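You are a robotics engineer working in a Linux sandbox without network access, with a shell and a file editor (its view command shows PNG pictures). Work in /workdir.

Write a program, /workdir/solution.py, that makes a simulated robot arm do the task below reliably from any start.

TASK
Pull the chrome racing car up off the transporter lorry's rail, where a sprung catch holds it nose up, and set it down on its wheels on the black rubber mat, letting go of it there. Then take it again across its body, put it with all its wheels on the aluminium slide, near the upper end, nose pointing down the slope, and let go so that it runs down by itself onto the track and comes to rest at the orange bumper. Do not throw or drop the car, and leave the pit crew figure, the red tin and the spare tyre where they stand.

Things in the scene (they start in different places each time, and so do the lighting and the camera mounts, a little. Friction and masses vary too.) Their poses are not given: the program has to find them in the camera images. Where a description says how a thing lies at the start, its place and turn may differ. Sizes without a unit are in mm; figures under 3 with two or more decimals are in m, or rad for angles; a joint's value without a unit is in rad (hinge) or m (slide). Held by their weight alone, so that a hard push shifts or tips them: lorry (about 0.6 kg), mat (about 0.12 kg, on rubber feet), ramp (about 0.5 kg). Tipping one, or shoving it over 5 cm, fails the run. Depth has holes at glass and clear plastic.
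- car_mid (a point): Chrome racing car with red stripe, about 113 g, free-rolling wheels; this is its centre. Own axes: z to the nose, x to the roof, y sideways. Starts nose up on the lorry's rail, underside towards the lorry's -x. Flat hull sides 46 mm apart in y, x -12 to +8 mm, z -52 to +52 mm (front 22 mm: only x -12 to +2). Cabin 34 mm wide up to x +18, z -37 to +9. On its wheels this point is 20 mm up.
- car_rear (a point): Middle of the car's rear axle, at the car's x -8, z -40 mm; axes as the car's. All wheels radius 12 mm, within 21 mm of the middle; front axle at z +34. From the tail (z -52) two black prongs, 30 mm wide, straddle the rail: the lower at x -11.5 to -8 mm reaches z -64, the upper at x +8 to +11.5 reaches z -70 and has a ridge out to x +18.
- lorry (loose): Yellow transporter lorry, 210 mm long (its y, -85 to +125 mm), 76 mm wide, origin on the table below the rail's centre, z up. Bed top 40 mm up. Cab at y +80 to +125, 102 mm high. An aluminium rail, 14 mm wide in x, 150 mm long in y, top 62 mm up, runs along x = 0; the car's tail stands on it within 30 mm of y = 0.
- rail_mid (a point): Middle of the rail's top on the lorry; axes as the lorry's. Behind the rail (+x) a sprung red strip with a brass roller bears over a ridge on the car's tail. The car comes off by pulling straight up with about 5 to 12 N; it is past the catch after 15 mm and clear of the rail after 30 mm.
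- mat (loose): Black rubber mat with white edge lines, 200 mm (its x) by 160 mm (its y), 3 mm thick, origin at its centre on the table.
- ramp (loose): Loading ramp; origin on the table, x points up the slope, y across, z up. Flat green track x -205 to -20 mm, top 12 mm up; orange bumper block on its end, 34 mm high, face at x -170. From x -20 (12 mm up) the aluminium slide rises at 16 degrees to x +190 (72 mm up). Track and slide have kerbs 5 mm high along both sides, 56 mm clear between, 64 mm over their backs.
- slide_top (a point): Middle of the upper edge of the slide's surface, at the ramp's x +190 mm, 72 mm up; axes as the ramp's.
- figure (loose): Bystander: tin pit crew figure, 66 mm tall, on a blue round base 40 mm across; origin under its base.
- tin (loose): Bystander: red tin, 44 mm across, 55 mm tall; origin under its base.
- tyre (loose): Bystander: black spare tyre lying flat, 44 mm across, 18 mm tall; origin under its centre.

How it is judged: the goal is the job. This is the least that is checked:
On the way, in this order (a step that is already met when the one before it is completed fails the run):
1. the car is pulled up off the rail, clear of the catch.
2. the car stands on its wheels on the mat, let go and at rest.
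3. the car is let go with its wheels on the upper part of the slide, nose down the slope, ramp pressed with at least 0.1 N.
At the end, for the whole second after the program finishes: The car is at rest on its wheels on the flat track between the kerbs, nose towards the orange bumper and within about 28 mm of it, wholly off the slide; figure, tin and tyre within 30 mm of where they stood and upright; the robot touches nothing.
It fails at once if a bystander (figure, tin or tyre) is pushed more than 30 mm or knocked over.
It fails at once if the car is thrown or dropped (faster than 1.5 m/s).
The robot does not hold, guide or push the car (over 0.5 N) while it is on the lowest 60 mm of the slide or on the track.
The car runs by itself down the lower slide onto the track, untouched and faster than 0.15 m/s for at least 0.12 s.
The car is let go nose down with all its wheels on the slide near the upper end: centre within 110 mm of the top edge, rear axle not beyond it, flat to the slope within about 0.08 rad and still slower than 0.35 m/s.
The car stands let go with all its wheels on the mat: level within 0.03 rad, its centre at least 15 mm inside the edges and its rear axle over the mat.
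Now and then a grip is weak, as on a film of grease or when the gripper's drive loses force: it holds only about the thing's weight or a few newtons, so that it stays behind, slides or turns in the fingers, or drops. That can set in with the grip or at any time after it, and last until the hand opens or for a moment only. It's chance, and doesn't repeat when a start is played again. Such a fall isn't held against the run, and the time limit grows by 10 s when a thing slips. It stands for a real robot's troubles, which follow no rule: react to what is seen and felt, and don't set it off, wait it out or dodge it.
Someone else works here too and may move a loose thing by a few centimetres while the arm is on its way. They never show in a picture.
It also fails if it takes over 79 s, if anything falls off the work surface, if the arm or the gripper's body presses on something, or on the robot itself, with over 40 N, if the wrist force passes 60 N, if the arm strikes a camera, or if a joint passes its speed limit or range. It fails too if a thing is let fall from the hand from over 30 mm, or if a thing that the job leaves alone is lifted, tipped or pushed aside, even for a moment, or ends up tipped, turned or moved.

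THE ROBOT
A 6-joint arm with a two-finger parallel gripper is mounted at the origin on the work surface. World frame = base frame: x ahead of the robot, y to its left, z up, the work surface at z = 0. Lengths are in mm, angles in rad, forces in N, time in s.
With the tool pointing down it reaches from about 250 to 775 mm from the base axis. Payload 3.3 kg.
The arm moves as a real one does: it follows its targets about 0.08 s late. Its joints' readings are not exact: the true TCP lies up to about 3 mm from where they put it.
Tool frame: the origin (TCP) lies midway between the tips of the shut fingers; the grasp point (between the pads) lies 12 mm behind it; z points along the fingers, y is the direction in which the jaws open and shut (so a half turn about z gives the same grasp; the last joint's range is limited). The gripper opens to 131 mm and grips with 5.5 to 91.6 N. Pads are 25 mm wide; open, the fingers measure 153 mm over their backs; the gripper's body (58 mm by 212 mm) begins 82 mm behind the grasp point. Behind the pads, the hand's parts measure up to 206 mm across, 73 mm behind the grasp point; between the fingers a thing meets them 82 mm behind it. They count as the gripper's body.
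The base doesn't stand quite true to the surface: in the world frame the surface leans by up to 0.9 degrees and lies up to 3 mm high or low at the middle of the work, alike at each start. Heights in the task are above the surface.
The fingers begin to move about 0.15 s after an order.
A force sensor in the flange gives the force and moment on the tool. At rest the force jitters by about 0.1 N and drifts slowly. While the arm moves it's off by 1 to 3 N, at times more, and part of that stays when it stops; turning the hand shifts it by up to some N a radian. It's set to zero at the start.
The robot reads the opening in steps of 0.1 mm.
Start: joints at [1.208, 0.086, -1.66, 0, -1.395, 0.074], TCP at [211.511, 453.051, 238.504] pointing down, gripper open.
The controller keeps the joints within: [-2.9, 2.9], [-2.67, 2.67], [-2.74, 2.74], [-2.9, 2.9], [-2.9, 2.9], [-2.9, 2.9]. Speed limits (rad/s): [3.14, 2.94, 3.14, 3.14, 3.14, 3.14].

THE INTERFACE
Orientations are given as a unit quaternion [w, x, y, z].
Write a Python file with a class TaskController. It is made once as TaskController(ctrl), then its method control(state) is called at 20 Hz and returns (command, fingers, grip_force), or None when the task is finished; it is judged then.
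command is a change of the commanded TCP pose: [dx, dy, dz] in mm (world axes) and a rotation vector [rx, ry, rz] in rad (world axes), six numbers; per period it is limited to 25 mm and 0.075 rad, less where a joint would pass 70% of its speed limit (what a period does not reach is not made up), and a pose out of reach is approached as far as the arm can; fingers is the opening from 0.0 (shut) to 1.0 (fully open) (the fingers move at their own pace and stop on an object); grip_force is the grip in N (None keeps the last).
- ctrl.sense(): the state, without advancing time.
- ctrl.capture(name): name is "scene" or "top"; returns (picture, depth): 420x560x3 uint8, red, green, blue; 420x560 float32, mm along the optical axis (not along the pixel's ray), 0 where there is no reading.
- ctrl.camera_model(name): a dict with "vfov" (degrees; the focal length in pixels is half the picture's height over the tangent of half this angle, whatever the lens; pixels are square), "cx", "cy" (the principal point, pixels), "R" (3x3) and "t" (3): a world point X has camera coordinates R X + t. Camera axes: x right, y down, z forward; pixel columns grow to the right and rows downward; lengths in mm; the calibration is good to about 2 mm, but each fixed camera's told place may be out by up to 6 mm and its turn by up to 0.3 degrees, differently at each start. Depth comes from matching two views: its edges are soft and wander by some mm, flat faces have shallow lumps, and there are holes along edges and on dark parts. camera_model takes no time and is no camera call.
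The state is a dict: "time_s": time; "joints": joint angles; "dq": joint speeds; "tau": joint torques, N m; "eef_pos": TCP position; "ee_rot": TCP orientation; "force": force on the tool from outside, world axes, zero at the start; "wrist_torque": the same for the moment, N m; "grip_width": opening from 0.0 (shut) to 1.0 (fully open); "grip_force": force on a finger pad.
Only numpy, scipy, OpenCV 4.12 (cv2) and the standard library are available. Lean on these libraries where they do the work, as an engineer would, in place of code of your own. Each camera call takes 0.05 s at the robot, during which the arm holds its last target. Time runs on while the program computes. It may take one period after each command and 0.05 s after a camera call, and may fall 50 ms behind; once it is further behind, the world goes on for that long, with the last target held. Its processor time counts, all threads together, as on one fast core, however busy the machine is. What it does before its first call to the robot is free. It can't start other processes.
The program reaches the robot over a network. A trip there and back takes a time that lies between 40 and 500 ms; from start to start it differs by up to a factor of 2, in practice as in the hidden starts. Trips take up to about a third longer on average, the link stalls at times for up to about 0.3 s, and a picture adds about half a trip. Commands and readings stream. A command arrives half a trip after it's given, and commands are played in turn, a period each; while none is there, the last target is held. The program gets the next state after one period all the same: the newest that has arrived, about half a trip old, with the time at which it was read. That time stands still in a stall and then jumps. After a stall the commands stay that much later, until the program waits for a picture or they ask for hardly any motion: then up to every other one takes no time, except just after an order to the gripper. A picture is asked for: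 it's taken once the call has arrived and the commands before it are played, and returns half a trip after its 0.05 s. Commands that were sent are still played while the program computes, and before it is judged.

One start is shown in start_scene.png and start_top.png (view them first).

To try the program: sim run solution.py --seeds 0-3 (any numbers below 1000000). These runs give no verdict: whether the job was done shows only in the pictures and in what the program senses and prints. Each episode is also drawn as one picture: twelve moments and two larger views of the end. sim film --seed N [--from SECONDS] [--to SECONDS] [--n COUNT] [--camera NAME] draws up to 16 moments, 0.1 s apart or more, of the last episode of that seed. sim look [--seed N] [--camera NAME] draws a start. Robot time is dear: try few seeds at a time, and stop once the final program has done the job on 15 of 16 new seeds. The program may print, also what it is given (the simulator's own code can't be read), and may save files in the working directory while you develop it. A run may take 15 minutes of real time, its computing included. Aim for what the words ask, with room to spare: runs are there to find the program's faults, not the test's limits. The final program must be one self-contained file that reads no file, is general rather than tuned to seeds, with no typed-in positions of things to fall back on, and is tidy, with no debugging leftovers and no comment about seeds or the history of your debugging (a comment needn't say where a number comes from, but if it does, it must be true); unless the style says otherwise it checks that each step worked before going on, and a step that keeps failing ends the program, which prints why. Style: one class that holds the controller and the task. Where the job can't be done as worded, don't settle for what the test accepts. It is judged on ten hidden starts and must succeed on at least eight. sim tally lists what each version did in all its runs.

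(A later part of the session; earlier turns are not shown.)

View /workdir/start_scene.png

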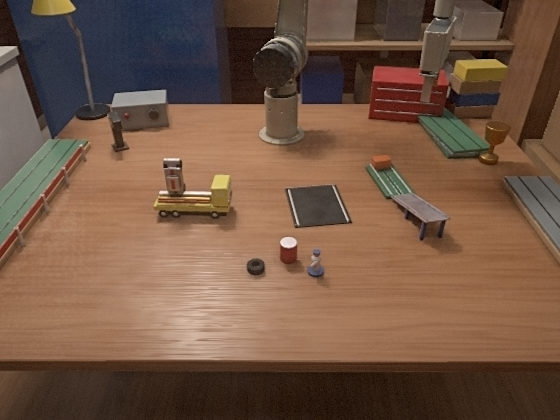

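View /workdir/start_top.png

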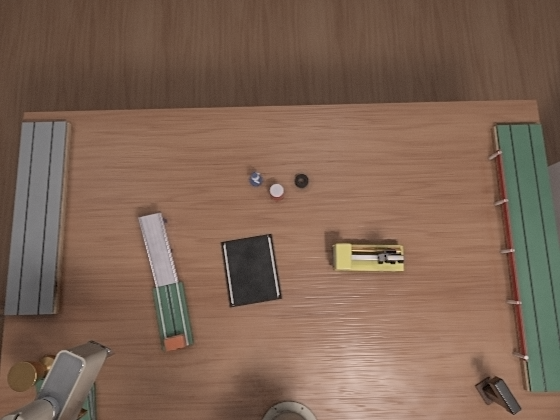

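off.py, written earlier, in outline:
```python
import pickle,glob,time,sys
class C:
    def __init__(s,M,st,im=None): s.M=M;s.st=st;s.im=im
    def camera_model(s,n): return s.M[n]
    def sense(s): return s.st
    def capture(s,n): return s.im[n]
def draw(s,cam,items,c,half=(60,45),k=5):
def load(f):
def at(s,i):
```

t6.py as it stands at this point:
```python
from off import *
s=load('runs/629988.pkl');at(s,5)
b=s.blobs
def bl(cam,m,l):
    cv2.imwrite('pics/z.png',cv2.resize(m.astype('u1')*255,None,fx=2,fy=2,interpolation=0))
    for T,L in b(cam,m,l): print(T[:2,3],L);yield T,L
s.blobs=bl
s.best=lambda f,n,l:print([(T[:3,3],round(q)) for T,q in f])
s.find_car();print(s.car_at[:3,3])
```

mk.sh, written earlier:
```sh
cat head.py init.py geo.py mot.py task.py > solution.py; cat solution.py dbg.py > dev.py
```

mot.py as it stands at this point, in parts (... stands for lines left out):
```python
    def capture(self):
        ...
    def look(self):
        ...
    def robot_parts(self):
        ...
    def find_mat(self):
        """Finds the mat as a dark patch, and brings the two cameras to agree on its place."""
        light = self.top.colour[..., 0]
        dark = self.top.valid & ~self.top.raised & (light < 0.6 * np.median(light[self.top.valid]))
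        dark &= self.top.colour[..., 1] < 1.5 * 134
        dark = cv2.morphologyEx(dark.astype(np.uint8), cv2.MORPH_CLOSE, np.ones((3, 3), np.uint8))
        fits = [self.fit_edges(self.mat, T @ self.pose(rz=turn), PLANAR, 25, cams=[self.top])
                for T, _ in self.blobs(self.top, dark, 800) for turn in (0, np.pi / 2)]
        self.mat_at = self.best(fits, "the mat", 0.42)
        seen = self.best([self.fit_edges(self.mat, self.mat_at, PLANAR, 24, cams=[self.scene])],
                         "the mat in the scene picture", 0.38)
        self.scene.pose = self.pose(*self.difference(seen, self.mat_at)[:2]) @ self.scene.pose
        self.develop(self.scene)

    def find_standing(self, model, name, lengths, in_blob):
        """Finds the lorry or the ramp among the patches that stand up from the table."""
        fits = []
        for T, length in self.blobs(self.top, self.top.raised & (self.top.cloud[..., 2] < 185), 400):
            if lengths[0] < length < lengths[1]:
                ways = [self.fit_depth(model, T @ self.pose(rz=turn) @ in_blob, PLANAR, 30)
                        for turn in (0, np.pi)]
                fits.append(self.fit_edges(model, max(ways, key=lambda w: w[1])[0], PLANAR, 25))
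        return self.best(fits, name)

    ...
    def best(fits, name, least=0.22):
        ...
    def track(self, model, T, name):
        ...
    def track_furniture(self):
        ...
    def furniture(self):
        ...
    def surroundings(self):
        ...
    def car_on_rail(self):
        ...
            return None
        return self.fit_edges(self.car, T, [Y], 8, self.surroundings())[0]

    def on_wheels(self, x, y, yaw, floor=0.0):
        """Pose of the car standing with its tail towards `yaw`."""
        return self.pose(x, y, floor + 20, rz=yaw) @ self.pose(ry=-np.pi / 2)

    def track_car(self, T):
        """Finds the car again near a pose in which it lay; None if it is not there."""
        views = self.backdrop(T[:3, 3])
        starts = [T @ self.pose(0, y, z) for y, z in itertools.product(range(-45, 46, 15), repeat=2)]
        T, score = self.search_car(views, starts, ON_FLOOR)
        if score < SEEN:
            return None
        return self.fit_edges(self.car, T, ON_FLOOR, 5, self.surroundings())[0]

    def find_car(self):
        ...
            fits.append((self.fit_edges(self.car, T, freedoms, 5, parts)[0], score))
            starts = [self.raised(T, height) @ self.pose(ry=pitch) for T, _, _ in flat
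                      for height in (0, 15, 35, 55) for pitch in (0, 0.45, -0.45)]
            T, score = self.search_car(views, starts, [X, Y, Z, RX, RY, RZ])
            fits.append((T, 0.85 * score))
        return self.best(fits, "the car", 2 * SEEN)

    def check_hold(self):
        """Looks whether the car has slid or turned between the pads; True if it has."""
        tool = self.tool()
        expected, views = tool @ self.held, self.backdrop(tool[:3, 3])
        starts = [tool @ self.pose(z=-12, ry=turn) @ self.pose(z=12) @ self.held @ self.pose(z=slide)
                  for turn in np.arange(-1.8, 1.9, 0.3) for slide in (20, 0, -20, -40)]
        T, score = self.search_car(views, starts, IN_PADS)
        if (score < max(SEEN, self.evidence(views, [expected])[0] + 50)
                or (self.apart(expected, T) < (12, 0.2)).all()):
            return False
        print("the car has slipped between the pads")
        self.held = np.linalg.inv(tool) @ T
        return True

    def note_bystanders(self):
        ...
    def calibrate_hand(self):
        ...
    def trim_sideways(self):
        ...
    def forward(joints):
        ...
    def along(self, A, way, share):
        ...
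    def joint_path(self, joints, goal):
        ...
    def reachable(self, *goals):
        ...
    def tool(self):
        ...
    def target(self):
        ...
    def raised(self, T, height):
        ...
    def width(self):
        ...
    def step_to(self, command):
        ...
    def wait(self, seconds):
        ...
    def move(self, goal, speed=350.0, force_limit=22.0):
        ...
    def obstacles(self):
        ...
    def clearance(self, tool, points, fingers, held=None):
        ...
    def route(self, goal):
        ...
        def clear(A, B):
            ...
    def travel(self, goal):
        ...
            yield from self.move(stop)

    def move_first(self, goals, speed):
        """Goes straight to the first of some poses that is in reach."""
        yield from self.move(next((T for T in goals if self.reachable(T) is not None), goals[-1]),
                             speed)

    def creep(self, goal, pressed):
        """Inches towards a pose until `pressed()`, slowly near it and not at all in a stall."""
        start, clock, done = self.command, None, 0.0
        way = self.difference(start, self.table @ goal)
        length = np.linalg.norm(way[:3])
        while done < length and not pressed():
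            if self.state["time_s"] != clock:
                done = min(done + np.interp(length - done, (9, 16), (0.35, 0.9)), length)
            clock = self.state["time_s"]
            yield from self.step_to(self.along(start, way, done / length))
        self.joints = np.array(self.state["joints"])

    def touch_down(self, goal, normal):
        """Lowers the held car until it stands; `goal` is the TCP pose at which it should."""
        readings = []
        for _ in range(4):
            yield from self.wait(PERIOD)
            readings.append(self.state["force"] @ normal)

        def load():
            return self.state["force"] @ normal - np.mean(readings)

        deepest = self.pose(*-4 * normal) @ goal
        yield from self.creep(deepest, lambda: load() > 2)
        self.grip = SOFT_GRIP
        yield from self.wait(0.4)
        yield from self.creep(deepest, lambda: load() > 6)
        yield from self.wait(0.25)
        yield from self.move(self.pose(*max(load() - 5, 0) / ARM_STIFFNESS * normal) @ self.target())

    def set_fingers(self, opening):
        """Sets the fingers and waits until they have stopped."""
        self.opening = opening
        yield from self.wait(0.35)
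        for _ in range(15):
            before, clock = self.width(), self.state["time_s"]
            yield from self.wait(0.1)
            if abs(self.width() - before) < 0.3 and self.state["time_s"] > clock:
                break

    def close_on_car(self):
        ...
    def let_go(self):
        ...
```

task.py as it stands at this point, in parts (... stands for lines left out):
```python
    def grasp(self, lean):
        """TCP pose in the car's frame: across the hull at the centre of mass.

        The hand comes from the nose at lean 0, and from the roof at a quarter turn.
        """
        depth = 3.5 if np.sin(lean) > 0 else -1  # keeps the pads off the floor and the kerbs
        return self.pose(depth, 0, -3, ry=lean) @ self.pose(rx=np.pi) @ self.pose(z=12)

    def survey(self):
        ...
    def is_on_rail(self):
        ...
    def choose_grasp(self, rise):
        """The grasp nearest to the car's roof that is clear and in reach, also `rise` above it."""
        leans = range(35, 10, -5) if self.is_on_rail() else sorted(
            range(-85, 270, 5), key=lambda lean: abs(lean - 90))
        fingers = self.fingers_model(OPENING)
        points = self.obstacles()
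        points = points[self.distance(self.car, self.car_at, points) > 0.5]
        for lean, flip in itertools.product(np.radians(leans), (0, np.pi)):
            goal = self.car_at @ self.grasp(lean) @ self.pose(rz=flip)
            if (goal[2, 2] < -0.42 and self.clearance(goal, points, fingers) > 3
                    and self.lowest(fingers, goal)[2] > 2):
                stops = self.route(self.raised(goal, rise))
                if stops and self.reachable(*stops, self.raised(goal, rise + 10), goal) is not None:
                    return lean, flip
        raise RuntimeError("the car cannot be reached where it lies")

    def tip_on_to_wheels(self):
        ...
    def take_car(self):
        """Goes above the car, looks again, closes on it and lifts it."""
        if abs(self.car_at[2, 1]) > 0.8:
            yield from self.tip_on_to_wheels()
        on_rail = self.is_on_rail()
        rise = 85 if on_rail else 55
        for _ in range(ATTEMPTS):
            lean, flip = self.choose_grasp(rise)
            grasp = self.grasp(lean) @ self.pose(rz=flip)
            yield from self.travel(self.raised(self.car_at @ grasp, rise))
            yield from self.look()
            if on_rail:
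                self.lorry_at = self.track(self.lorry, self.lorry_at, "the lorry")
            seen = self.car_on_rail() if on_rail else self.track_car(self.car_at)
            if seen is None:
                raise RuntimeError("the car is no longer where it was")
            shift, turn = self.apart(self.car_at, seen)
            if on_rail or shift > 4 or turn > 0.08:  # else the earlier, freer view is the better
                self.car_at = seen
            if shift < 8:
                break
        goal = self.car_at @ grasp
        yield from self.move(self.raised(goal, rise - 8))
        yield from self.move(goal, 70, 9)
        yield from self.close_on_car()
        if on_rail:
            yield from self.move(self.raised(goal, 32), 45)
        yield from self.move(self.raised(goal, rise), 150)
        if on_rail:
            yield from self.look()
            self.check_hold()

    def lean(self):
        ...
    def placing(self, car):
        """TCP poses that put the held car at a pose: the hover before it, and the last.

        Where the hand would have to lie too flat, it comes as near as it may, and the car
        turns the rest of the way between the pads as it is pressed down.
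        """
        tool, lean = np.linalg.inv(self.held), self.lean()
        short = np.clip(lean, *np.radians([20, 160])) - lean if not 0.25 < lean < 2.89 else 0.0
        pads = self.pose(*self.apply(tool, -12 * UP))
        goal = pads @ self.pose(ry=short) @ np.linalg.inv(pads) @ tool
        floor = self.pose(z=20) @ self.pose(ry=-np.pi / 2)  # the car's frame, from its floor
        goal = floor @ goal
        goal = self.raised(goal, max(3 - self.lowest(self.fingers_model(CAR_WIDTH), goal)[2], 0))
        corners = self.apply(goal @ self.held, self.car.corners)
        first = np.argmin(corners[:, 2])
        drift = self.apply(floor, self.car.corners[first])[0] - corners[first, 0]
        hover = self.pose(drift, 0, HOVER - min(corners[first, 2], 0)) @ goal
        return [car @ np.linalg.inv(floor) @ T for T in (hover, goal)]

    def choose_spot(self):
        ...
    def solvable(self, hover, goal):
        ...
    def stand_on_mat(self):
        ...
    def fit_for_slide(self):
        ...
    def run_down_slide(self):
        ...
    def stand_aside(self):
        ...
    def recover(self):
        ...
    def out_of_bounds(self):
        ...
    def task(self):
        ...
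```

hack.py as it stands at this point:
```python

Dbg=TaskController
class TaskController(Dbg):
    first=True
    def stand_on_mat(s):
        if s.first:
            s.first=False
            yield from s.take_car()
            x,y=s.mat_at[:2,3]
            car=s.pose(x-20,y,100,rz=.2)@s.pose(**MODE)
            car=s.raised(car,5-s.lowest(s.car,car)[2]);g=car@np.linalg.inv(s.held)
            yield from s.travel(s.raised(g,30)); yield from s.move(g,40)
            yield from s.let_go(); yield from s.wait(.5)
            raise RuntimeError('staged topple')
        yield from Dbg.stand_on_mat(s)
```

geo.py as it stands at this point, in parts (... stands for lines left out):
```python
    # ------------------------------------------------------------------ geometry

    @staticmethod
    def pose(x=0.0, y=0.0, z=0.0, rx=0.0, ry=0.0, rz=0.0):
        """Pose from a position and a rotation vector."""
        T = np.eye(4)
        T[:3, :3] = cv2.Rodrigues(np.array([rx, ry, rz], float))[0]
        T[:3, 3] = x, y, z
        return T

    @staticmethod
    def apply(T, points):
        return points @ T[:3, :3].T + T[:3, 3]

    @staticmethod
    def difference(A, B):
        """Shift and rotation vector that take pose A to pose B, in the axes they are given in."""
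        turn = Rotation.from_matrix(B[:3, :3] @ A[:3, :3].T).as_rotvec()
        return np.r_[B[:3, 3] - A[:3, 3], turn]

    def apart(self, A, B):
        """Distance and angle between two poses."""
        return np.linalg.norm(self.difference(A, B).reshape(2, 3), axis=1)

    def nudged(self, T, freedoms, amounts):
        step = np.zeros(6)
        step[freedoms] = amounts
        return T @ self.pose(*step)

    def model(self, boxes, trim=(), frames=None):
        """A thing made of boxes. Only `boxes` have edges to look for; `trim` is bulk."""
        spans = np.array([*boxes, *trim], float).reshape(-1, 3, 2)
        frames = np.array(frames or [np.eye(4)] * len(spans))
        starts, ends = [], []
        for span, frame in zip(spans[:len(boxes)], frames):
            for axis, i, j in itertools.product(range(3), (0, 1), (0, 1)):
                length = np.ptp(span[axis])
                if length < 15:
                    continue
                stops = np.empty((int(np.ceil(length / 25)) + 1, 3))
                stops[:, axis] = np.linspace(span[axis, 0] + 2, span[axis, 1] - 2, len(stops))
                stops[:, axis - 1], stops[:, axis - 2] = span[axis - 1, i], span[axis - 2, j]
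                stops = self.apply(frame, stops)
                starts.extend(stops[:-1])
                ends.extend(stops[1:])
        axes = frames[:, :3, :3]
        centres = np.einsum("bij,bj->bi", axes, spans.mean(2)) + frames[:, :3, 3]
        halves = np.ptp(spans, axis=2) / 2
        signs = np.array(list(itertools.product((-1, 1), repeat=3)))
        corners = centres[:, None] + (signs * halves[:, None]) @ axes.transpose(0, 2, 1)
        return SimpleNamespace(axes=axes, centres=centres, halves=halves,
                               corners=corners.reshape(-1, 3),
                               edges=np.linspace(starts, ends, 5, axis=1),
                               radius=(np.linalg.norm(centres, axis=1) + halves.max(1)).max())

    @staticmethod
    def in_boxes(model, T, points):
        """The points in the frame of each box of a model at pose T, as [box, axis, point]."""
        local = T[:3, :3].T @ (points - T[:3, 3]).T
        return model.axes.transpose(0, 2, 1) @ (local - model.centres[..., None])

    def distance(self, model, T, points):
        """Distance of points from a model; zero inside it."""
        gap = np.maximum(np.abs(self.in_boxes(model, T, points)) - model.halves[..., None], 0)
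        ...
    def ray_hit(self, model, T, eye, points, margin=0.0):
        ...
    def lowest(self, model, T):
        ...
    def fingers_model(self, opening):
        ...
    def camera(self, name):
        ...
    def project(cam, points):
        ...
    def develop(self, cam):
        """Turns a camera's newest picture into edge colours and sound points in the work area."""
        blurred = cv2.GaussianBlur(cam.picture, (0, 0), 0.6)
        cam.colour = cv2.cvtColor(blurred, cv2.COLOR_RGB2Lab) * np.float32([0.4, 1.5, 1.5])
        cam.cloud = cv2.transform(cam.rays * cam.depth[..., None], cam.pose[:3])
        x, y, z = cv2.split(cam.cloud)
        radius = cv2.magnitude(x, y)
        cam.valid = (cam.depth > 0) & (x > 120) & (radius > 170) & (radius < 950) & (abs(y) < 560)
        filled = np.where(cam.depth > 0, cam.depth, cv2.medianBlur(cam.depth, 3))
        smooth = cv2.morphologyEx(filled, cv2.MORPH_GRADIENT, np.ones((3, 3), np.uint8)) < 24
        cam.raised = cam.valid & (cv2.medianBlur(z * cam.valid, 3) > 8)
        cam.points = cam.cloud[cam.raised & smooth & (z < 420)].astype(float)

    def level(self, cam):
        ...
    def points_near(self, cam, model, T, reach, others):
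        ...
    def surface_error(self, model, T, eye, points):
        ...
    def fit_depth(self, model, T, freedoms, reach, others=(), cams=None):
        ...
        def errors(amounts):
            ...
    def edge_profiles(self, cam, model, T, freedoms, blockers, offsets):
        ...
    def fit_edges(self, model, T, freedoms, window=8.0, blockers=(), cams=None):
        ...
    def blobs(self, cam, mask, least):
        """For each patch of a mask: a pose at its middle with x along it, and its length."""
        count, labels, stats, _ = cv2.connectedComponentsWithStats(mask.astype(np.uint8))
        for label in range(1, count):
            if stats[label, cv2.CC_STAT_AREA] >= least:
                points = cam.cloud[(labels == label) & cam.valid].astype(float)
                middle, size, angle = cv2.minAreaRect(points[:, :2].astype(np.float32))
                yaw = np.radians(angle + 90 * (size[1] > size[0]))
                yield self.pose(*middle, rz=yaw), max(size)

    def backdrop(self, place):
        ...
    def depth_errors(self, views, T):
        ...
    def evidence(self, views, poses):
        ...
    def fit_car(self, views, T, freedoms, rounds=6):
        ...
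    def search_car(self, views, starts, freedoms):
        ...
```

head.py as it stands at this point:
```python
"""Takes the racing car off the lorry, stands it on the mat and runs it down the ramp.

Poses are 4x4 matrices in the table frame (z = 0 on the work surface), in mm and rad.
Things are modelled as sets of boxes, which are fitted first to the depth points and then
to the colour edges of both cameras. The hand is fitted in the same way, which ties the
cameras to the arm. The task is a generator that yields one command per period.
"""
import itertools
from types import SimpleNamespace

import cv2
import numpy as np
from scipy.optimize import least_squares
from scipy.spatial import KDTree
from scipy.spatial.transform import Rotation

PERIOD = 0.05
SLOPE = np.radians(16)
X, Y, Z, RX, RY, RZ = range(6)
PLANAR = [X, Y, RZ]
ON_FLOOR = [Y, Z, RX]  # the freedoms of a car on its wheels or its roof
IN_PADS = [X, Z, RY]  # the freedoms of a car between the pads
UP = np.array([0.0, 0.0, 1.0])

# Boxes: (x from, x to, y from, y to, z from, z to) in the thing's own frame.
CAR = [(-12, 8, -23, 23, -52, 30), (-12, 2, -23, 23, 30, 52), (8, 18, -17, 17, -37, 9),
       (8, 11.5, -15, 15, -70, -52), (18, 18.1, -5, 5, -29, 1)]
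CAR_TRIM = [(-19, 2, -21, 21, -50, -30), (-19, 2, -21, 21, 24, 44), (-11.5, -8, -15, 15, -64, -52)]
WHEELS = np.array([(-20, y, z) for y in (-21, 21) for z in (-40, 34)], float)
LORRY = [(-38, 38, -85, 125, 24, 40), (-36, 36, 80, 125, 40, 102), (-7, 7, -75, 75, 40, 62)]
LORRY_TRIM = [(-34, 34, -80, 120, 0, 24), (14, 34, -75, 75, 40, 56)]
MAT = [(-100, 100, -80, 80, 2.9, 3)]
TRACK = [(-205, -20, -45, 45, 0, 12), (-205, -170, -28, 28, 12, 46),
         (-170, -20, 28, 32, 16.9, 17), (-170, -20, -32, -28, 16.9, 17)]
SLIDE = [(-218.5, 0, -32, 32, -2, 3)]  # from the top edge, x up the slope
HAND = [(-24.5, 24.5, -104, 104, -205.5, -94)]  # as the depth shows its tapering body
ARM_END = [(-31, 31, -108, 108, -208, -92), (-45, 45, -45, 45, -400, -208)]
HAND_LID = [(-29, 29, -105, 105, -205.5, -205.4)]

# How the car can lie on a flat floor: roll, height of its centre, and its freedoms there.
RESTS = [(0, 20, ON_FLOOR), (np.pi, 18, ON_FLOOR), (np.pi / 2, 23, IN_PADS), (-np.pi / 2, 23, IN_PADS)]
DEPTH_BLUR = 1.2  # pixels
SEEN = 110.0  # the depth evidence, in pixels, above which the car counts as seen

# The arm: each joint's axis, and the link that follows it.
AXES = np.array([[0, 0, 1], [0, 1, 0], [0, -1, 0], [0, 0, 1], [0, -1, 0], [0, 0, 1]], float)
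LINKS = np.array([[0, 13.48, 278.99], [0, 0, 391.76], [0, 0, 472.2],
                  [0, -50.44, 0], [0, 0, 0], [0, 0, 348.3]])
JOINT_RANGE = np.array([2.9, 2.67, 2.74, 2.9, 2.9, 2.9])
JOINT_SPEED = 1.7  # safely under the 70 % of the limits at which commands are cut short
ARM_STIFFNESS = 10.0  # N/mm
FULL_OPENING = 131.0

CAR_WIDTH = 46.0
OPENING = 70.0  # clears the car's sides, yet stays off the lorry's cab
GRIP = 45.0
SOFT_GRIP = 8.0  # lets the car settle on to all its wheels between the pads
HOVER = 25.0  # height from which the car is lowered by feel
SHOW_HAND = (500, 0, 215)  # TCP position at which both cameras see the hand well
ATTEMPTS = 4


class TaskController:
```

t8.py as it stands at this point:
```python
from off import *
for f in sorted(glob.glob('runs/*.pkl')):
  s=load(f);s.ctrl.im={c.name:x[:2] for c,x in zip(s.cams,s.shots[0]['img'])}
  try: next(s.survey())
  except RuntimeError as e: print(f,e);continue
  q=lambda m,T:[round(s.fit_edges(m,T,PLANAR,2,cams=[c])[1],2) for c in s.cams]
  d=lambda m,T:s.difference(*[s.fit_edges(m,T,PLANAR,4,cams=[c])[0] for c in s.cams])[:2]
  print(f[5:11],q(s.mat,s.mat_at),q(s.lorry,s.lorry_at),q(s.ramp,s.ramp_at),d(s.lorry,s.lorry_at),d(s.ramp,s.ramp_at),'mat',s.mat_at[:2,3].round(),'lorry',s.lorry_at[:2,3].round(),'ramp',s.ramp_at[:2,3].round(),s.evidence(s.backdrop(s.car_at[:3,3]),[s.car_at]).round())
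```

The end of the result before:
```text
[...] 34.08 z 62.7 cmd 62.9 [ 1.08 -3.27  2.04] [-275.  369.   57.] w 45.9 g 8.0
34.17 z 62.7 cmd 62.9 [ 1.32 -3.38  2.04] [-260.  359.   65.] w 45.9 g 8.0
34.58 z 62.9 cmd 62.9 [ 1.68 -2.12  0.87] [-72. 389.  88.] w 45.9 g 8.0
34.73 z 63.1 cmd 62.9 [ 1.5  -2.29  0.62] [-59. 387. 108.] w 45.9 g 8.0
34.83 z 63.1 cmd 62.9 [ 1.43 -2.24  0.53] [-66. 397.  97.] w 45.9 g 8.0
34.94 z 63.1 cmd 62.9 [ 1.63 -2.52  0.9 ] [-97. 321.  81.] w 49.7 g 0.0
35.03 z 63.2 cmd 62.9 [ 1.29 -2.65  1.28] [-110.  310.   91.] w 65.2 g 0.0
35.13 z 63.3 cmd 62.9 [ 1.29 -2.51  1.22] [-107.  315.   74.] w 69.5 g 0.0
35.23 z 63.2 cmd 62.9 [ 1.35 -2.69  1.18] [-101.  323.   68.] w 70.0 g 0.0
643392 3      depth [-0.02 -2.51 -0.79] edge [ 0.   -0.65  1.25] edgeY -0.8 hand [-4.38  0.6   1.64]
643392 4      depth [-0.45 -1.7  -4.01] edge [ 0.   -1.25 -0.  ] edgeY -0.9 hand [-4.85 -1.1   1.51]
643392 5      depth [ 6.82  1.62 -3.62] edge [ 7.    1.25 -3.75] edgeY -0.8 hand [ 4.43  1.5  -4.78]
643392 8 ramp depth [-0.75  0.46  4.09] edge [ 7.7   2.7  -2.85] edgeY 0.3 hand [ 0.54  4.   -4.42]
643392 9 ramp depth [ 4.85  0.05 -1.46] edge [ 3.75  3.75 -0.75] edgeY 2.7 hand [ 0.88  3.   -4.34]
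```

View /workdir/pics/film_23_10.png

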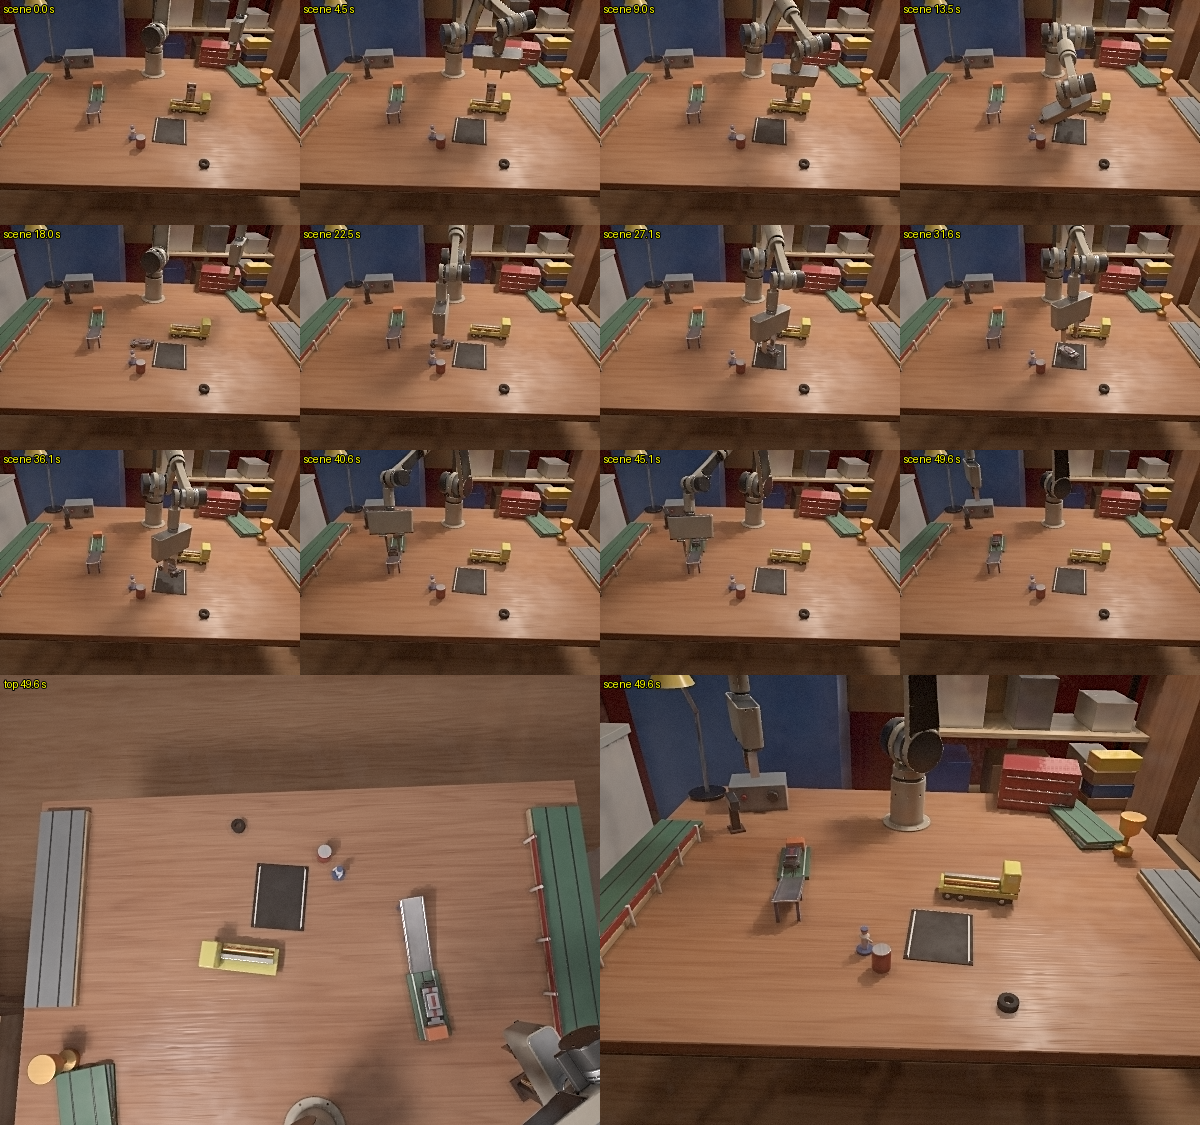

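```bash
cd /workdir; python3 - <<'E'
s=open('mot.py').read()
a=s.index("        deepest = self.pose(*-4");b=s.index("    def set_fingers")
s=s[:a]+'''        def sunk():
            return (goal - self.target())[:3, 3] @ normal

        deepest = self.pose(*-8 * normal) @ goal
        yield from self.creep(deepest, lambda: load() > 1.5)
        self.grip, seated = SOFT_GRIP, False
        for _ in range(8):
            yield from self.wait(PERIOD)
            seated |= load() > 6 and self.state["grip_force"] < 2 * SOFT_GRIP
        if load() < 1:
            yield from self.creep(deepest, lambda: load() > 1.5)
        yield from self.creep(deepest, lambda: seated or load() > 6 or sunk() > 3)
        yield from self.wait(0.25)
        if load() < 0.8 and not seated:
            raise RuntimeError("the car's wheels found nothing to stand on")
        yield from self.move(self.pose(*max(load() - 5, 0) / ARM_STIFFNESS * normal) @ self.target())

'''+s[b:]
s=s.replace("(9, 16), (0.35, 0.9)","(12, 19), (0.35, 0.9)")
open('mot.py','w').write(s)
s=open('task.py').read()
s=s.replace("depth = 3.5 if","depth = 4 if")
open('task.py','w').write(s)
E
sed -i 's/car=s.pose(x-20,y,100,rz=.2)/car=s.pose(x-30,y,100,rz=.1)/' hack.py
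sh mk.sh; (cat dev.py hack.py; echo "MODE=dict(ry=.26)") > roof.py; (cat dev.py hack.py; echo "MODE=dict(rx=.8,ry=.05)") > side.py
sim run roof.py --seeds 1 --film & sim run side.py --seeds 4 --film; wait
```

```text
seed 1: ran (24.62 s, 1.3 s of it while the program computed)
  peaks (forces smoothed over 0.04 s; joint_speed as a share of its limit): {'wrist_N': 4.53, 'joint_speed': 0.45}
  printed:
    tag 632021
    3.2 calib [ 3.35 -7.65  4.46] table z at 500 2.8
    3.2 grasp [35.  0.]
    8.8 closed 45.7 [-0.08  0.32  0.47]
    11.2 pull peak 5.7 lorry shift [0.98 0.18 0.  ]
    15.4 let go, load was [-0.33  0.14 -1.14]
    stand_on_mat: staged topple
    15.9 recover
    stand_on_mat: cannot make out the car
    19.9 recover
    stand_on_mat: cannot make out the car
    21.4 recover
    stand_on_mat: cannot make out the car
    stopped: stand_on_mat failed 4 times
seed 1 drawn, picture: /workdir/pics/film_24_1.png
1 run
seed 4: ran (49.61 s, 1.12 s of it while the program computed)
  peaks (forces smoothed over 0.04 s; joint_speed as a share of its limit): {'wrist_N': 10.13, 'joint_speed': 0.5}
  printed:
    tag 646804
    3.1 calib [ 1.4  -2.22  2.07] table z at 500 3.5
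    3.1 grasp [35.  0.]
    8.4 closed 45.7 [-0.22  0.36  0.05]
    10.7 pull peak 5.4 lorry shift [ 0.99 -0.17  0.  ]
    14.2 let go, load was [-0.36  0.04 -1.03]
    stand_on_mat: staged topple
    14.7 recover
    18.8 found [332.79 -36.31  20.  ] up in car [1. 0. 0.]
    18.8 grasp [90.  0.]
    24.3 closed 45.7 [ 0.26 -0.66  0.93]
    29.9 touched gap 1.0 cmd 0.5 [-0.93  0.35 11.04]
    30.6 let go, load was [-1.45  0.28  9.99]
    32.0 car [ 2.04 -2.38]
    32.0 grasp [90.  0.]
    35.8 closed 45.7 [ 0.38 -0.11  0.64]
    39.5 trim [0. 0.]
    43.5 touched gap 0.4 cmd -0.5 [-2.15  0.33  7.57]
    44.8 let go, load was [-2.82 -0.11  6.41]
    48.2 car [-4.44  2.17]
    done: the car stands 1 mm from the bumper
seed 4 drawn, picture: /workdir/pics/film_25_4.png
1 run
```

```bash
cd /workdir; export OMP_NUM_THREADS=1 OPENBLAS_NUM_THREADS=1; cat > t6.py <<'E'
from off import *
s=load('runs/%s.pkl'%sys.argv[1]);at(s,int(sys.argv[2]));s.held=None
b=s.blobs
def bl(cam,m,l):
    for T,L in b(cam,m,l): print(T[:2,3],L);yield T,L
s.blobs=bl
F=[]
s.best=lambda f,n,l:(F.extend(f),print([(T[:3,3],T[2,:3],round(q)) for T,q in f]))
s.find_car();print(s.car_at[:3,3])
cv2.imwrite('pics/z.png',np.vstack([draw(s,c,[(s.car,T) for T,q in F],np.array([500,0,0.]),(160,75),5) for c in s.cams]))
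E
python3 t6.py 632021 -1
```

View /workdir/pics/z.png

```text
[428.35  20.39] 51.1330680847168
[]
[439.85  30.83  77.6 ]
```

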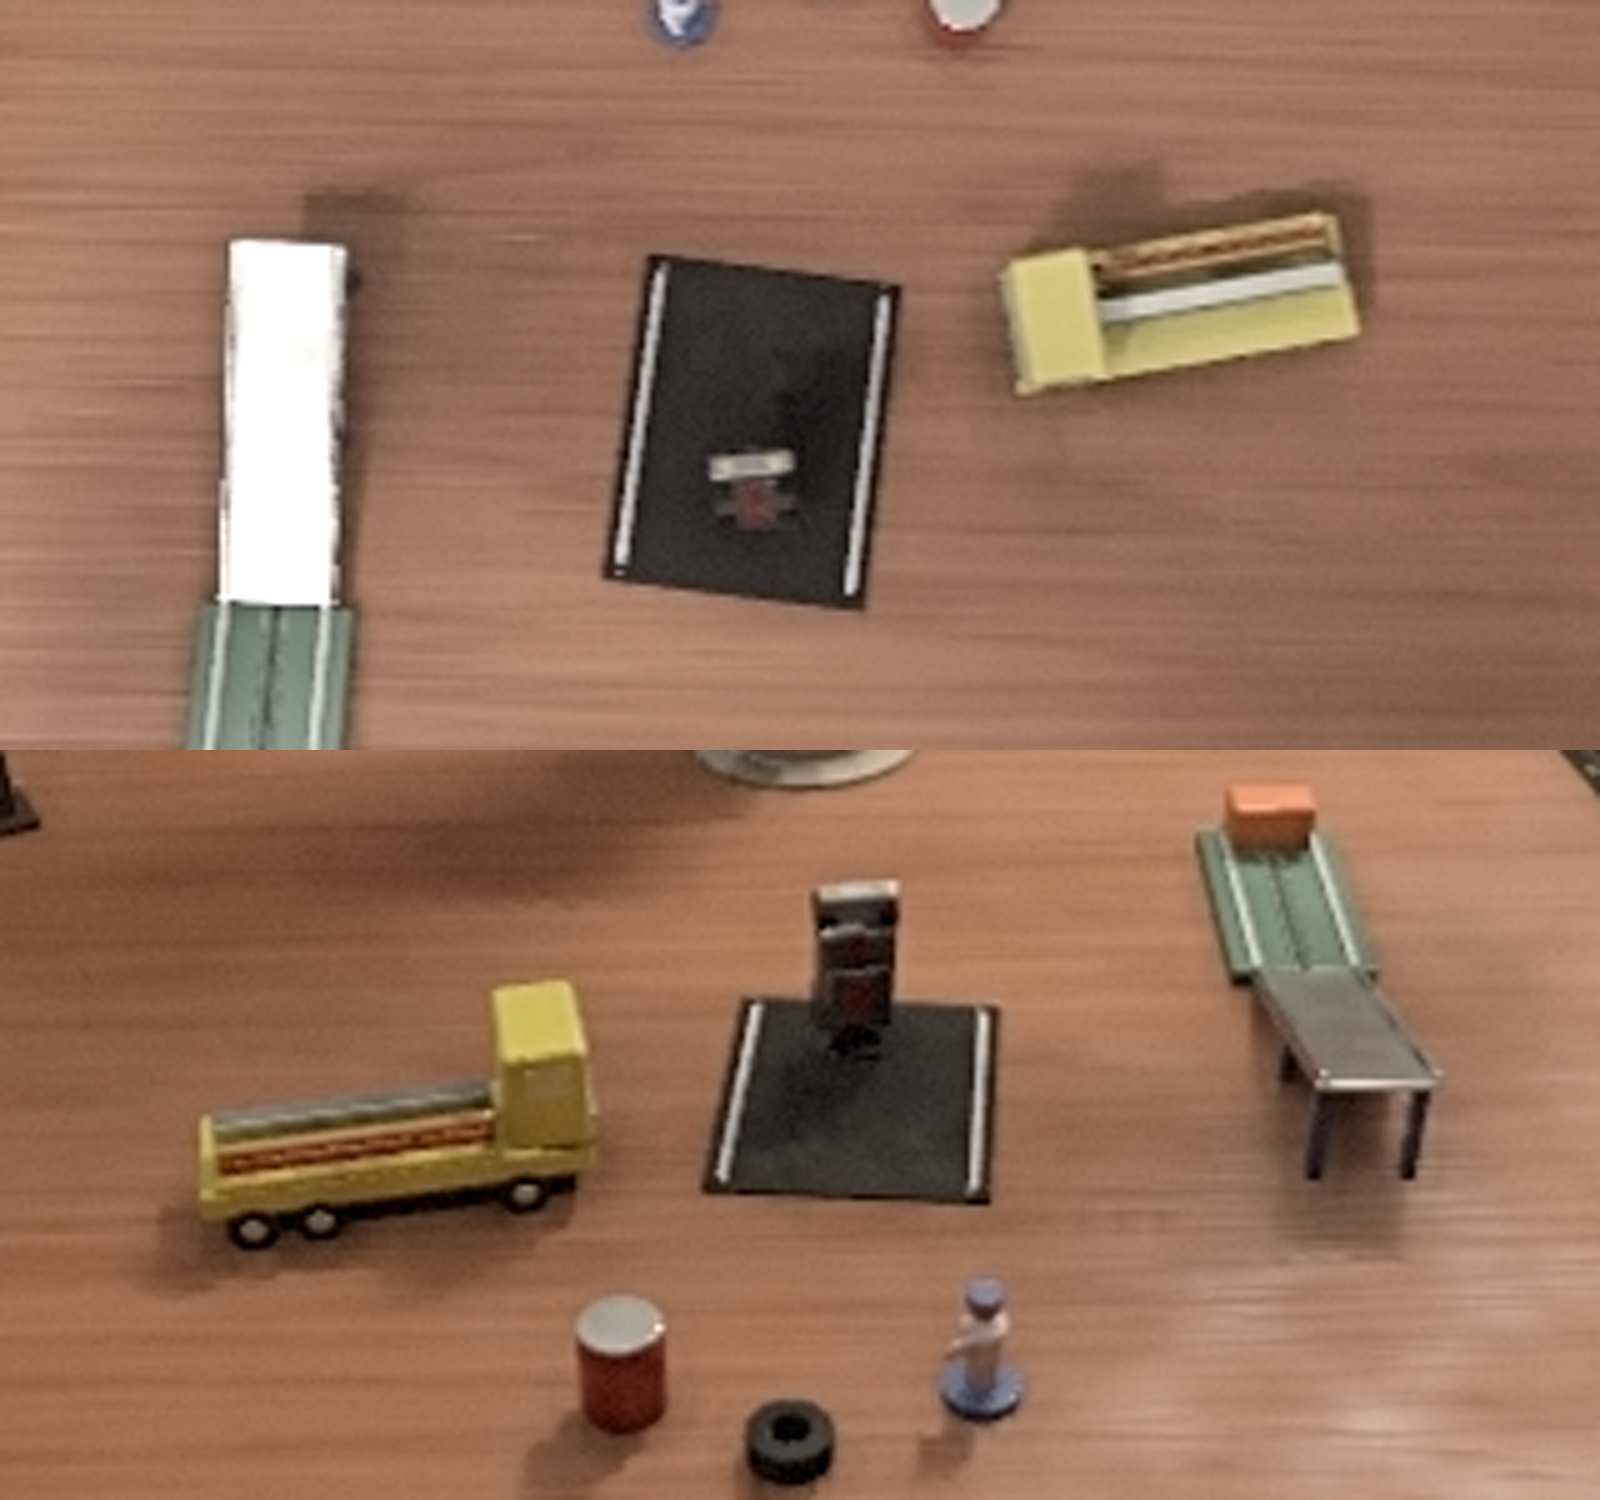

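```bash
cd /workdir; export OMP_NUM_THREADS=1 OPENBLAS_NUM_THREADS=1; python3 - <<'E'
s=open('mot.py').read()
a=s.index("    def track_car");b=s.index("    def check_hold")
s=s[:a]+'''    @staticmethod
    def on_floor(T):
        """The freedoms of a thing that slides and turns about whichever of its axes is up."""
        up = int(np.argmax(abs(T[2, :3])))
        return [(up + 1) % 3, (up + 2) % 3, RX + up]

    def track_car(self, T):
        """Finds the car again near a pose in which it lay; None if it is not there."""
        freedoms = self.on_floor(T)
        starts = [self.nudged(T, freedoms[:2], shift)
                  for shift in itertools.product(range(-45, 46, 15), repeat=2)]
        T, score = self.search_car(self.backdrop(T[:3, 3]), starts, freedoms)
        if score < SEEN:
            return None
        return self.fit_edges(self.car, T, freedoms, 5, self.surroundings())[0]

    def find_car(self):
        """Finds the car wherever and however it lies."""
        parts = self.surroundings()
        loose = self.top.raised & (self.top.cloud[..., 2] < 185)
        points = self.top.cloud[loose].astype(float)
        gaps = [KDTree(self.bystanders).query(points)[0],
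                *(self.distance(*part, points) for part in parts)]
        loose[loose] = np.min(gaps, axis=0) > 12
        loose = cv2.morphologyEx(loose.astype(np.uint8), cv2.MORPH_OPEN, np.ones((4, 4), np.uint8))
        fits = []
        for patch, _, top in self.blobs(self.top, loose, 70):
            (x, y), yaw = patch[:2, 3], np.arctan2(patch[1, 0], patch[0, 0])
            if np.hypot(x, y) > 850:
                continue
            floor = 3.0 * (self.distance(self.mat, self.mat_at, patch[None, :3, 3])[0] < 4)
            views = self.backdrop(np.array([x, y, top / 2]))
            flat = [self.on_wheels(x, y, yaw + turn, floor + height - 20) @ self.pose(z=7, rz=roll)
                    for turn in (0, np.pi) for roll, height in RESTS]
            flat = [self.fit_car(views, T, self.on_floor(T)) for T in flat]
            scores = self.evidence(views, flat)
            T = flat[np.argmax(scores)]
            fits.append((self.fit_edges(self.car, T, self.on_floor(T), 5, parts)[0], scores.max()))
            askew = [self.raised(T, height) @ self.pose(ry=pitch) for T in flat
                     for height in (0, 15, 35, 55) for pitch in (0, 0.45, -0.45)]
            on_end = [self.pose(x, y, top - 48, rz=yaw + turn) @ self.pose(ry=pitch)
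                      for turn in np.arange(8) * np.pi / 4 for pitch in (0, -0.6, np.pi)]
            for starts in (askew, on_end):
                T, _ = self.search_car(views, starts, [X, Y, Z, RX, RY, RZ])
                T = self.fit_car(views, T, [X, Y, Z, RX, RY, RZ])
                fits.append((T, 0.85 * self.evidence(views, [T])[0]))
        return self.best(fits, "the car", 1.5 * SEEN)

'''+s[b:]
s=s.replace("for T, _ in self.blobs(self.top, dark","for T, _, _ in self.blobs(self.top, dark").replace("for T, length in self.blobs(self.top, self.top.raised & (self.top.cloud[..., 2] < 185), 400):","standing = self.top.raised & (self.top.cloud[..., 2] < 185)\n        for T, length, _ in self.blobs(self.top, standing, 400):")
open('mot.py','w').write(s)
s=open('geo.py').read()
s=s.replace("rz=yaw), max(size)","rz=yaw), max(size), np.percentile(points[:, 2], 97)").replace("with x along it, and its length.","with x along it, its length and height.")
open('geo.py','w').write(s)
s=open('head.py').read()
s=s.replace("ON_FLOOR = [Y, Z, RX]  # the freedoms of a car on its wheels or its roof\n","")
a=s.index("# How the car can lie");b=s.index("DEPTH_BLUR")
s=s[:a]+"# How the car can lie on a flat floor: its roll, and the height of its centre.\nRESTS = [(0, 20), (np.pi, 18), (np.pi / 2, 23), (-np.pi / 2, 23)]\n"+s[b:]
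open('head.py','w').write(s)
s=open('task.py').read()
s=s.replace("leans = range(35, 10, -5) if self.is_on_rail() else sorted(\n            range(-85, 270, 5), key=lambda lean: abs(lean - 90))","""if self.car_at[2, 2] > 0.9:  # nose up: a hand that leans further would hide the car
            leans = range(35, 10, -5)
        else:
            leans = sorted(range(-85, 270, 5), key=lambda lean: abs(lean - 90))""")
s=s.replace("rise = 85 if on_rail else 55","rise = 85 if abs(self.car_at[2, 2]) > 0.7 else 55")
open('task.py','w').write(s)
E
sh mk.sh; sed -i 's/for T,L in b(cam,m,l): print(T\[:2,3\],L);yield T,L/for r in b(cam,m,l): print(r[0][:2,3],r[1:]);yield r/' t6.py; time python3 t6.py 632021 -1; python3 t6.py 646804 4
cat > hack2.py <<'E'

Dbg=TaskController
class TaskController(Dbg):
    first=True
    def run_down_slide(s):
        if s.first:
            s.first=False
            yield from s.take_car()
            x,y=s.mat_at[:2,3]
            g=s.pose(x+30,y,68,rz=-np.pi/2)@s.pose(rx=1.15)@s.pose(rx=np.pi)
            yield from s.travel(s.raised(g,30)); yield from s.move(g,60)
            s.held=None;s.opening=90;yield from s.wait(.15)
            yield from s.move(g@s.pose(z=-40))
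            raise RuntimeError('staged topple')
        yield from Dbg.run_down_slide(s)
E
(cat dev.py hack.py; echo "MODE=dict(ry=.5)") > roof.py; cat dev.py hack2.py > side.py
sim run roof.py --seeds 1 --film & sim run side.py --seeds 2 --film; wait
```

```text
[428.35  20.39] (51.1330680847168, np.float64(128.1945915222168))
[(array([401.32,  30.05,  26.  ]), array([ 0., -1.,  0.]), -152), (array([407.38,  22.32,  62.72]), array([-0.02,  1.  , -0.07]), -63), (array([438.23,  28.54,  73.24]), array([-0.2 , -0.04,  0.98]), 372)]
[439.85  30.83  77.6 ]
[339.38 -34.12] (126.59513092041016, np.float64(39.73980903625488))
[(array([332.79, -36.31,  20.  ]), array([1., 0., 0.]), 650), (array([333.97, -35.49,  17.78]), array([ 1.  , -0.09, -0.04]), 581), (array([340.69, -31.83,  18.05]), array([0.96, 0.14, 0.25]), 479)]
[470.75  16.73  66.66]
seed 1: ran (53.41 s, 1.45 s of it while the program computed)
  peaks (forces smoothed over 0.04 s; joint_speed as a share of its limit): {'wrist_N': 13.32, 'joint_speed': 0.54}
  printed:
    tag 632021
    3.3 calib [ 3.09 -7.44  4.26] table z at 500 2.6
    3.3 grasp [35.  0.]
    9.0 closed 45.7 [-0.7   0.27  0.7 ]
    11.3 pull peak 5.0 lorry shift [0.98 0.18 0.01]
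    15.6 let go, load was [ 0.23  0.15 -0.96]
    stand_on_mat: staged topple
    16.1 recover
    20.2 found [491.15  36.88  21.  ] up in car [-1. -0.  0.]
    20.2 grasp [-25.   0.]
    25.6 closed 45.7 [-0.65 -0.58  0.36]
    32.6 touched gap 32.0 cmd 30.9 [-3.42 -3.79  9.9 ]
    33.3 let go, load was [-3.45 -3.78  8.13]
    34.7 car [-4.93 52.57]
    34.7 grasp [90.  0.]
    37.0 car [ 2.48 -0.37]
    39.3 closed 45.7 [ 0.9  -1.54  0.68]
    43.2 trim [0. 0.]
    47.5 touched gap -1.4 cmd -1.7 [-5.15 -1.41 13.66]
    48.9 let go, load was [-4.48 -1.43 12.34]
    52.0 car [-0.6   3.25]
    done: the car stands 0 mm from the bumper
seed 1 drawn, picture: /workdir/pics/film_27_1.png
1 run
seed 2: ran (48.69 s, 1.63 s of it while the program computed)
  peaks (forces smoothed over 0.04 s; joint_speed as a share of its limit): {'wrist_N': 8.18, 'joint_speed': 0.55}; upsets: ['mat was moved 19 mm at 12.1 s']
  printed:
    tag 623810
    3.2 calib [-3.56 -1.82  1.87] table z at 500 7.4
    3.2 grasp [35.  0.]
    8.6 closed 45.9 [ 0.65 -0.12  0.87]
    the car has slipped between the pads
    10.9 hold [ -3.85  -0.   -16.02] [16.47  0.03]
    10.9 pull peak 5.1 lorry shift [ 0.9  -0.74  0.01]
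    13.9 track the mat [17.04 -8.71  0.  ]
    stand_on_mat: the car's wheels found nothing to stand on
    19.3 recover
    20.8 track the lorry [ 1.94 -0.6   0.01]
    26.3 touched gap -7.7 cmd -8.0 [0.17 0.22 0.87]
    27.0 let go, load was [-0.08  0.18 -0.6 ]
    28.4 car [ 4.44 -1.97]
    28.4 grasp [90.  0.]
    33.1 closed 45.7 [-0.12 -0.43  0.54]
    run_down_slide: there is no clear way to go
    33.8 recover
    38.4 trim [0. 0.]
    42.5 touched gap 0.0 cmd -0.5 [-2.8   0.1   8.07]
    43.8 let go, load was [-2.4  -0.09  7.32]
    47.3 car [-3.38  3.16]
    done: the car stands 0 mm from the bumper
    WEAK 8.7-9.2 n=10 min 7.4
seed 2 drawn, picture: /workdir/pics/film_26_2.png
1 run

real	0m1.267s
user	0m1.131s
sys	0m0.108s
```

```bash
cd /workdir; export OMP_NUM_THREADS=1 OPENBLAS_NUM_THREADS=1; python3 - <<'E'
s=open('geo.py').read()
s=s.replace("cam.raised & smooth & (z < 420)","cam.raised & smooth")
open('geo.py','w').write(s)
s=open('head.py').read()
s=s.replace("(500, 0, 215)","(500, 0, 200)")
open('head.py','w').write(s)
s=open('mot.py').read()
a=s.index("        def sunk():");b=s.index("    def set_fingers")
s=s[:a]+'''        def below(T, depth):
            """T moved along the normal to some depth under the goal."""
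            return self.pose(*((goal - T)[:3, 3] @ normal - depth) * normal) @ T

        for _ in range(2):
            yield from self.creep(below(self.target(), 14), lambda: load() > 1.6, 18)
            self.grip, seated = SOFT_GRIP, False
            for _ in range(8):
                yield from self.wait(PERIOD)
                seated |= load() > 6 and self.state["grip_force"] < 2 * SOFT_GRIP
            if seated or load() > 1.3:
                break
        else:
            raise RuntimeError("the car's wheels found nothing to stand on")
        height = (self.target() - goal)[:3, 3] @ normal
        if height > 12 or (not seated and height > -3):
            yield from self.creep(below(goal, 3), lambda: load() > (6 if height < 12 else 14), 9)
            yield from self.wait(0.25)
        if (self.target() - goal)[:3, 3] @ normal > 14:
            raise RuntimeError("the car is stuck before its wheels are down")
        yield from self.move(self.pose(*max(load() - 5, 0) / ARM_STIFFNESS * normal) @ self.target())

'''+s[b:]
s=s.replace('''    def creep(self, goal, pressed):
        """Inches towards a pose until `pressed()`, slowly near it and not at all in a stall."""''','''    def creep(self, goal, pressed, slow):
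        """Inches to a pose until `pressed()`; more slowly over the last `slow` mm; not in a stall."""''').replace("(12, 19), (0.35, 0.9)","(slow, slow + 7), (0.35, 0.9)")
open('mot.py','w').write(s)
s=open('task.py').read()
a=s.index("        corners = self.apply(goal @ self.held");b=s.index("        return [car @ np.linalg.inv(floor)")
s=s[:a]+'''        sag = max(-self.lowest(self.car, goal @ self.held)[2], 0)
        draw = -0.8 * sag * np.sign(short)  # the hand draws away from the end that lands first
        hover, goal = self.pose(-draw, 0, HOVER + sag) @ goal, self.pose(draw) @ goal
'''+s[b:]
open('task.py','w').write(s)
E
sed -i 's/g=s.pose(x+30,y,68,rz=-np.pi\/2)@s.pose(rx=1.15)@s.pose(rx=np.pi)/g=s.pose(x+20,y,80,rx=-1.2)@s.pose(rx=np.pi)/; s/yield from s.travel(s.raised(g,30)); yield/yield from s.move(s.pose(x+20,y,150,rx=np.pi)); yield from s.move(s.raised(g,60)); yield/' hack2.py
sh mk.sh; cat > t10.py <<'E'
from off import *
for f in sorted(glob.glob('runs/*.pkl')):
  s=load(f)
  if len(s.shots)<2: continue
  at(s,1);a=s.table;s.calibrate_hand();print(f[5:11],s.apply(s.table,np.array([500.,0,0]))[2].round(1),end='; ')
s.held=np.linalg.inv(s.grasp(np.radians(-25)));c=s.on_wheels(0,0,0);h,g=s.placing(c);print(s.lean(),h[:3,3],g[:3,3],s.lowest(s.car,h@s.held),g[:3,2])
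E
python3 t10.py
(cat dev.py hack.py; echo "MODE=dict(ry=.5)") > roof.py; cat dev.py hack2.py > side.py
sim run roof.py --seeds 1 --film & sim run side.py --seeds 7 --film; wait
```

```text
610373 3.1; 617641 2.7; 623810 3.1; 624278 2.1; 624690 3.5; 629001 2.8; 629988 3.5; 631068 3.1; 632021 2.5; 633179 0.3; 643392 2.2; 646686 3.0; 646804 1.9; -0.43633231299858233 [39.52 -0.   71.45] [-10.97  -0.    14.9 ] [ 63.96 -15.    25.  ] [ 0.94 -0.   -0.34]
seed 1: ran (57.1 s, 1.12 s of it while the program computed)
  peaks (forces smoothed over 0.04 s; joint_speed as a share of its limit): {'wrist_N': 12.98, 'joint_speed': 0.55}
  printed:
    tag 632021
    3.2 calib [ 2.85 -7.45  4.37] table z at 500 2.7
    3.2 grasp [35.  0.]
    8.8 closed 45.7 [-1.02 -0.35  0.36]
    11.2 pull peak 5.2 lorry shift [0.98 0.18 0.  ]
    15.5 let go, load was [ 0.43  0.29 -1.17]
    stand_on_mat: staged topple
    16.0 recover
    20.1 track the lorry [1.97 0.36 0.01]
    20.1 found [492.43  38.33  21.  ] up in car [-1. -0.  0.]
    20.1 grasp [-25.   0.]
    25.4 closed 45.9 [-0.99 -0.    1.1 ]
    36.6 touched gap -0.9 cmd -2.3 [ 2.58 -1.07 12.5 ]
    37.2 let go, load was [ 2.48 -1.04 10.97]
    38.6 car [0.34 1.97]
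    38.6 grasp [90.  0.]
    41.0 car [1.96 0.86]
    43.3 closed 45.7 [ 0.18 -0.41  0.86]
    47.1 trim [0. 0.]
    51.2 touched gap -1.4 cmd -1.7 [-4.82 -1.16 13.22]
    52.6 let go, load was [-4.1  -1.32 12.23]
    55.7 car [-0.61  3.36]
    done: the car stands 0 mm from the bumper
    WEAK 25.5-31.1 n=104 min 12.9
seed 7: ran (52.44 s, 1.43 s of it while the program computed)
  peaks (forces smoothed over 0.04 s; joint_speed as a share of its limit): {'wrist_N': 15.76, 'joint_speed': 0.55}
  printed:
    tag 633179
    3.0 calib [-0.34 -1.03  4.04] table z at 500 1.4
    3.0 grasp [35.  0.]
    8.9 closed 45.7 [-0.1  -0.46  0.58]
    11.2 pull peak 4.8 lorry shift [0.   0.   0.01]
    17.8 touched gap 3.2 cmd 2.2 [-1.66 -0.15  7.66]
    18.4 let go, load was [-1.34 -0.63  6.3 ]
    19.8 grasp [90.  0.]
    24.0 closed 45.8 [-0.37 -0.66  0.29]
    run_down_slide: staged topple
    29.4 recover
    33.4 found [536.58  82.35  23.  ] up in car [1. 0. 0.]
    33.4 grasp [90.  0.]
    38.6 closed 45.7 [ 0.02 -0.27  0.1 ]
    42.3 trim [-0.09  0.69]
    46.7 touched gap -1.3 cmd -1.8 [-4.76 -1.37 15.98]
    48.1 let go, load was [-5.03 -1.02 15.01]
    51.0 car [-1.31  4.  ]
    done: the car stands 0 mm from the bumper
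seed 1 drawn, picture: /workdir/pics/film_29_1.png
1 run
seed 7 drawn, picture: /workdir/pics/film_28_7.png
1 run
```

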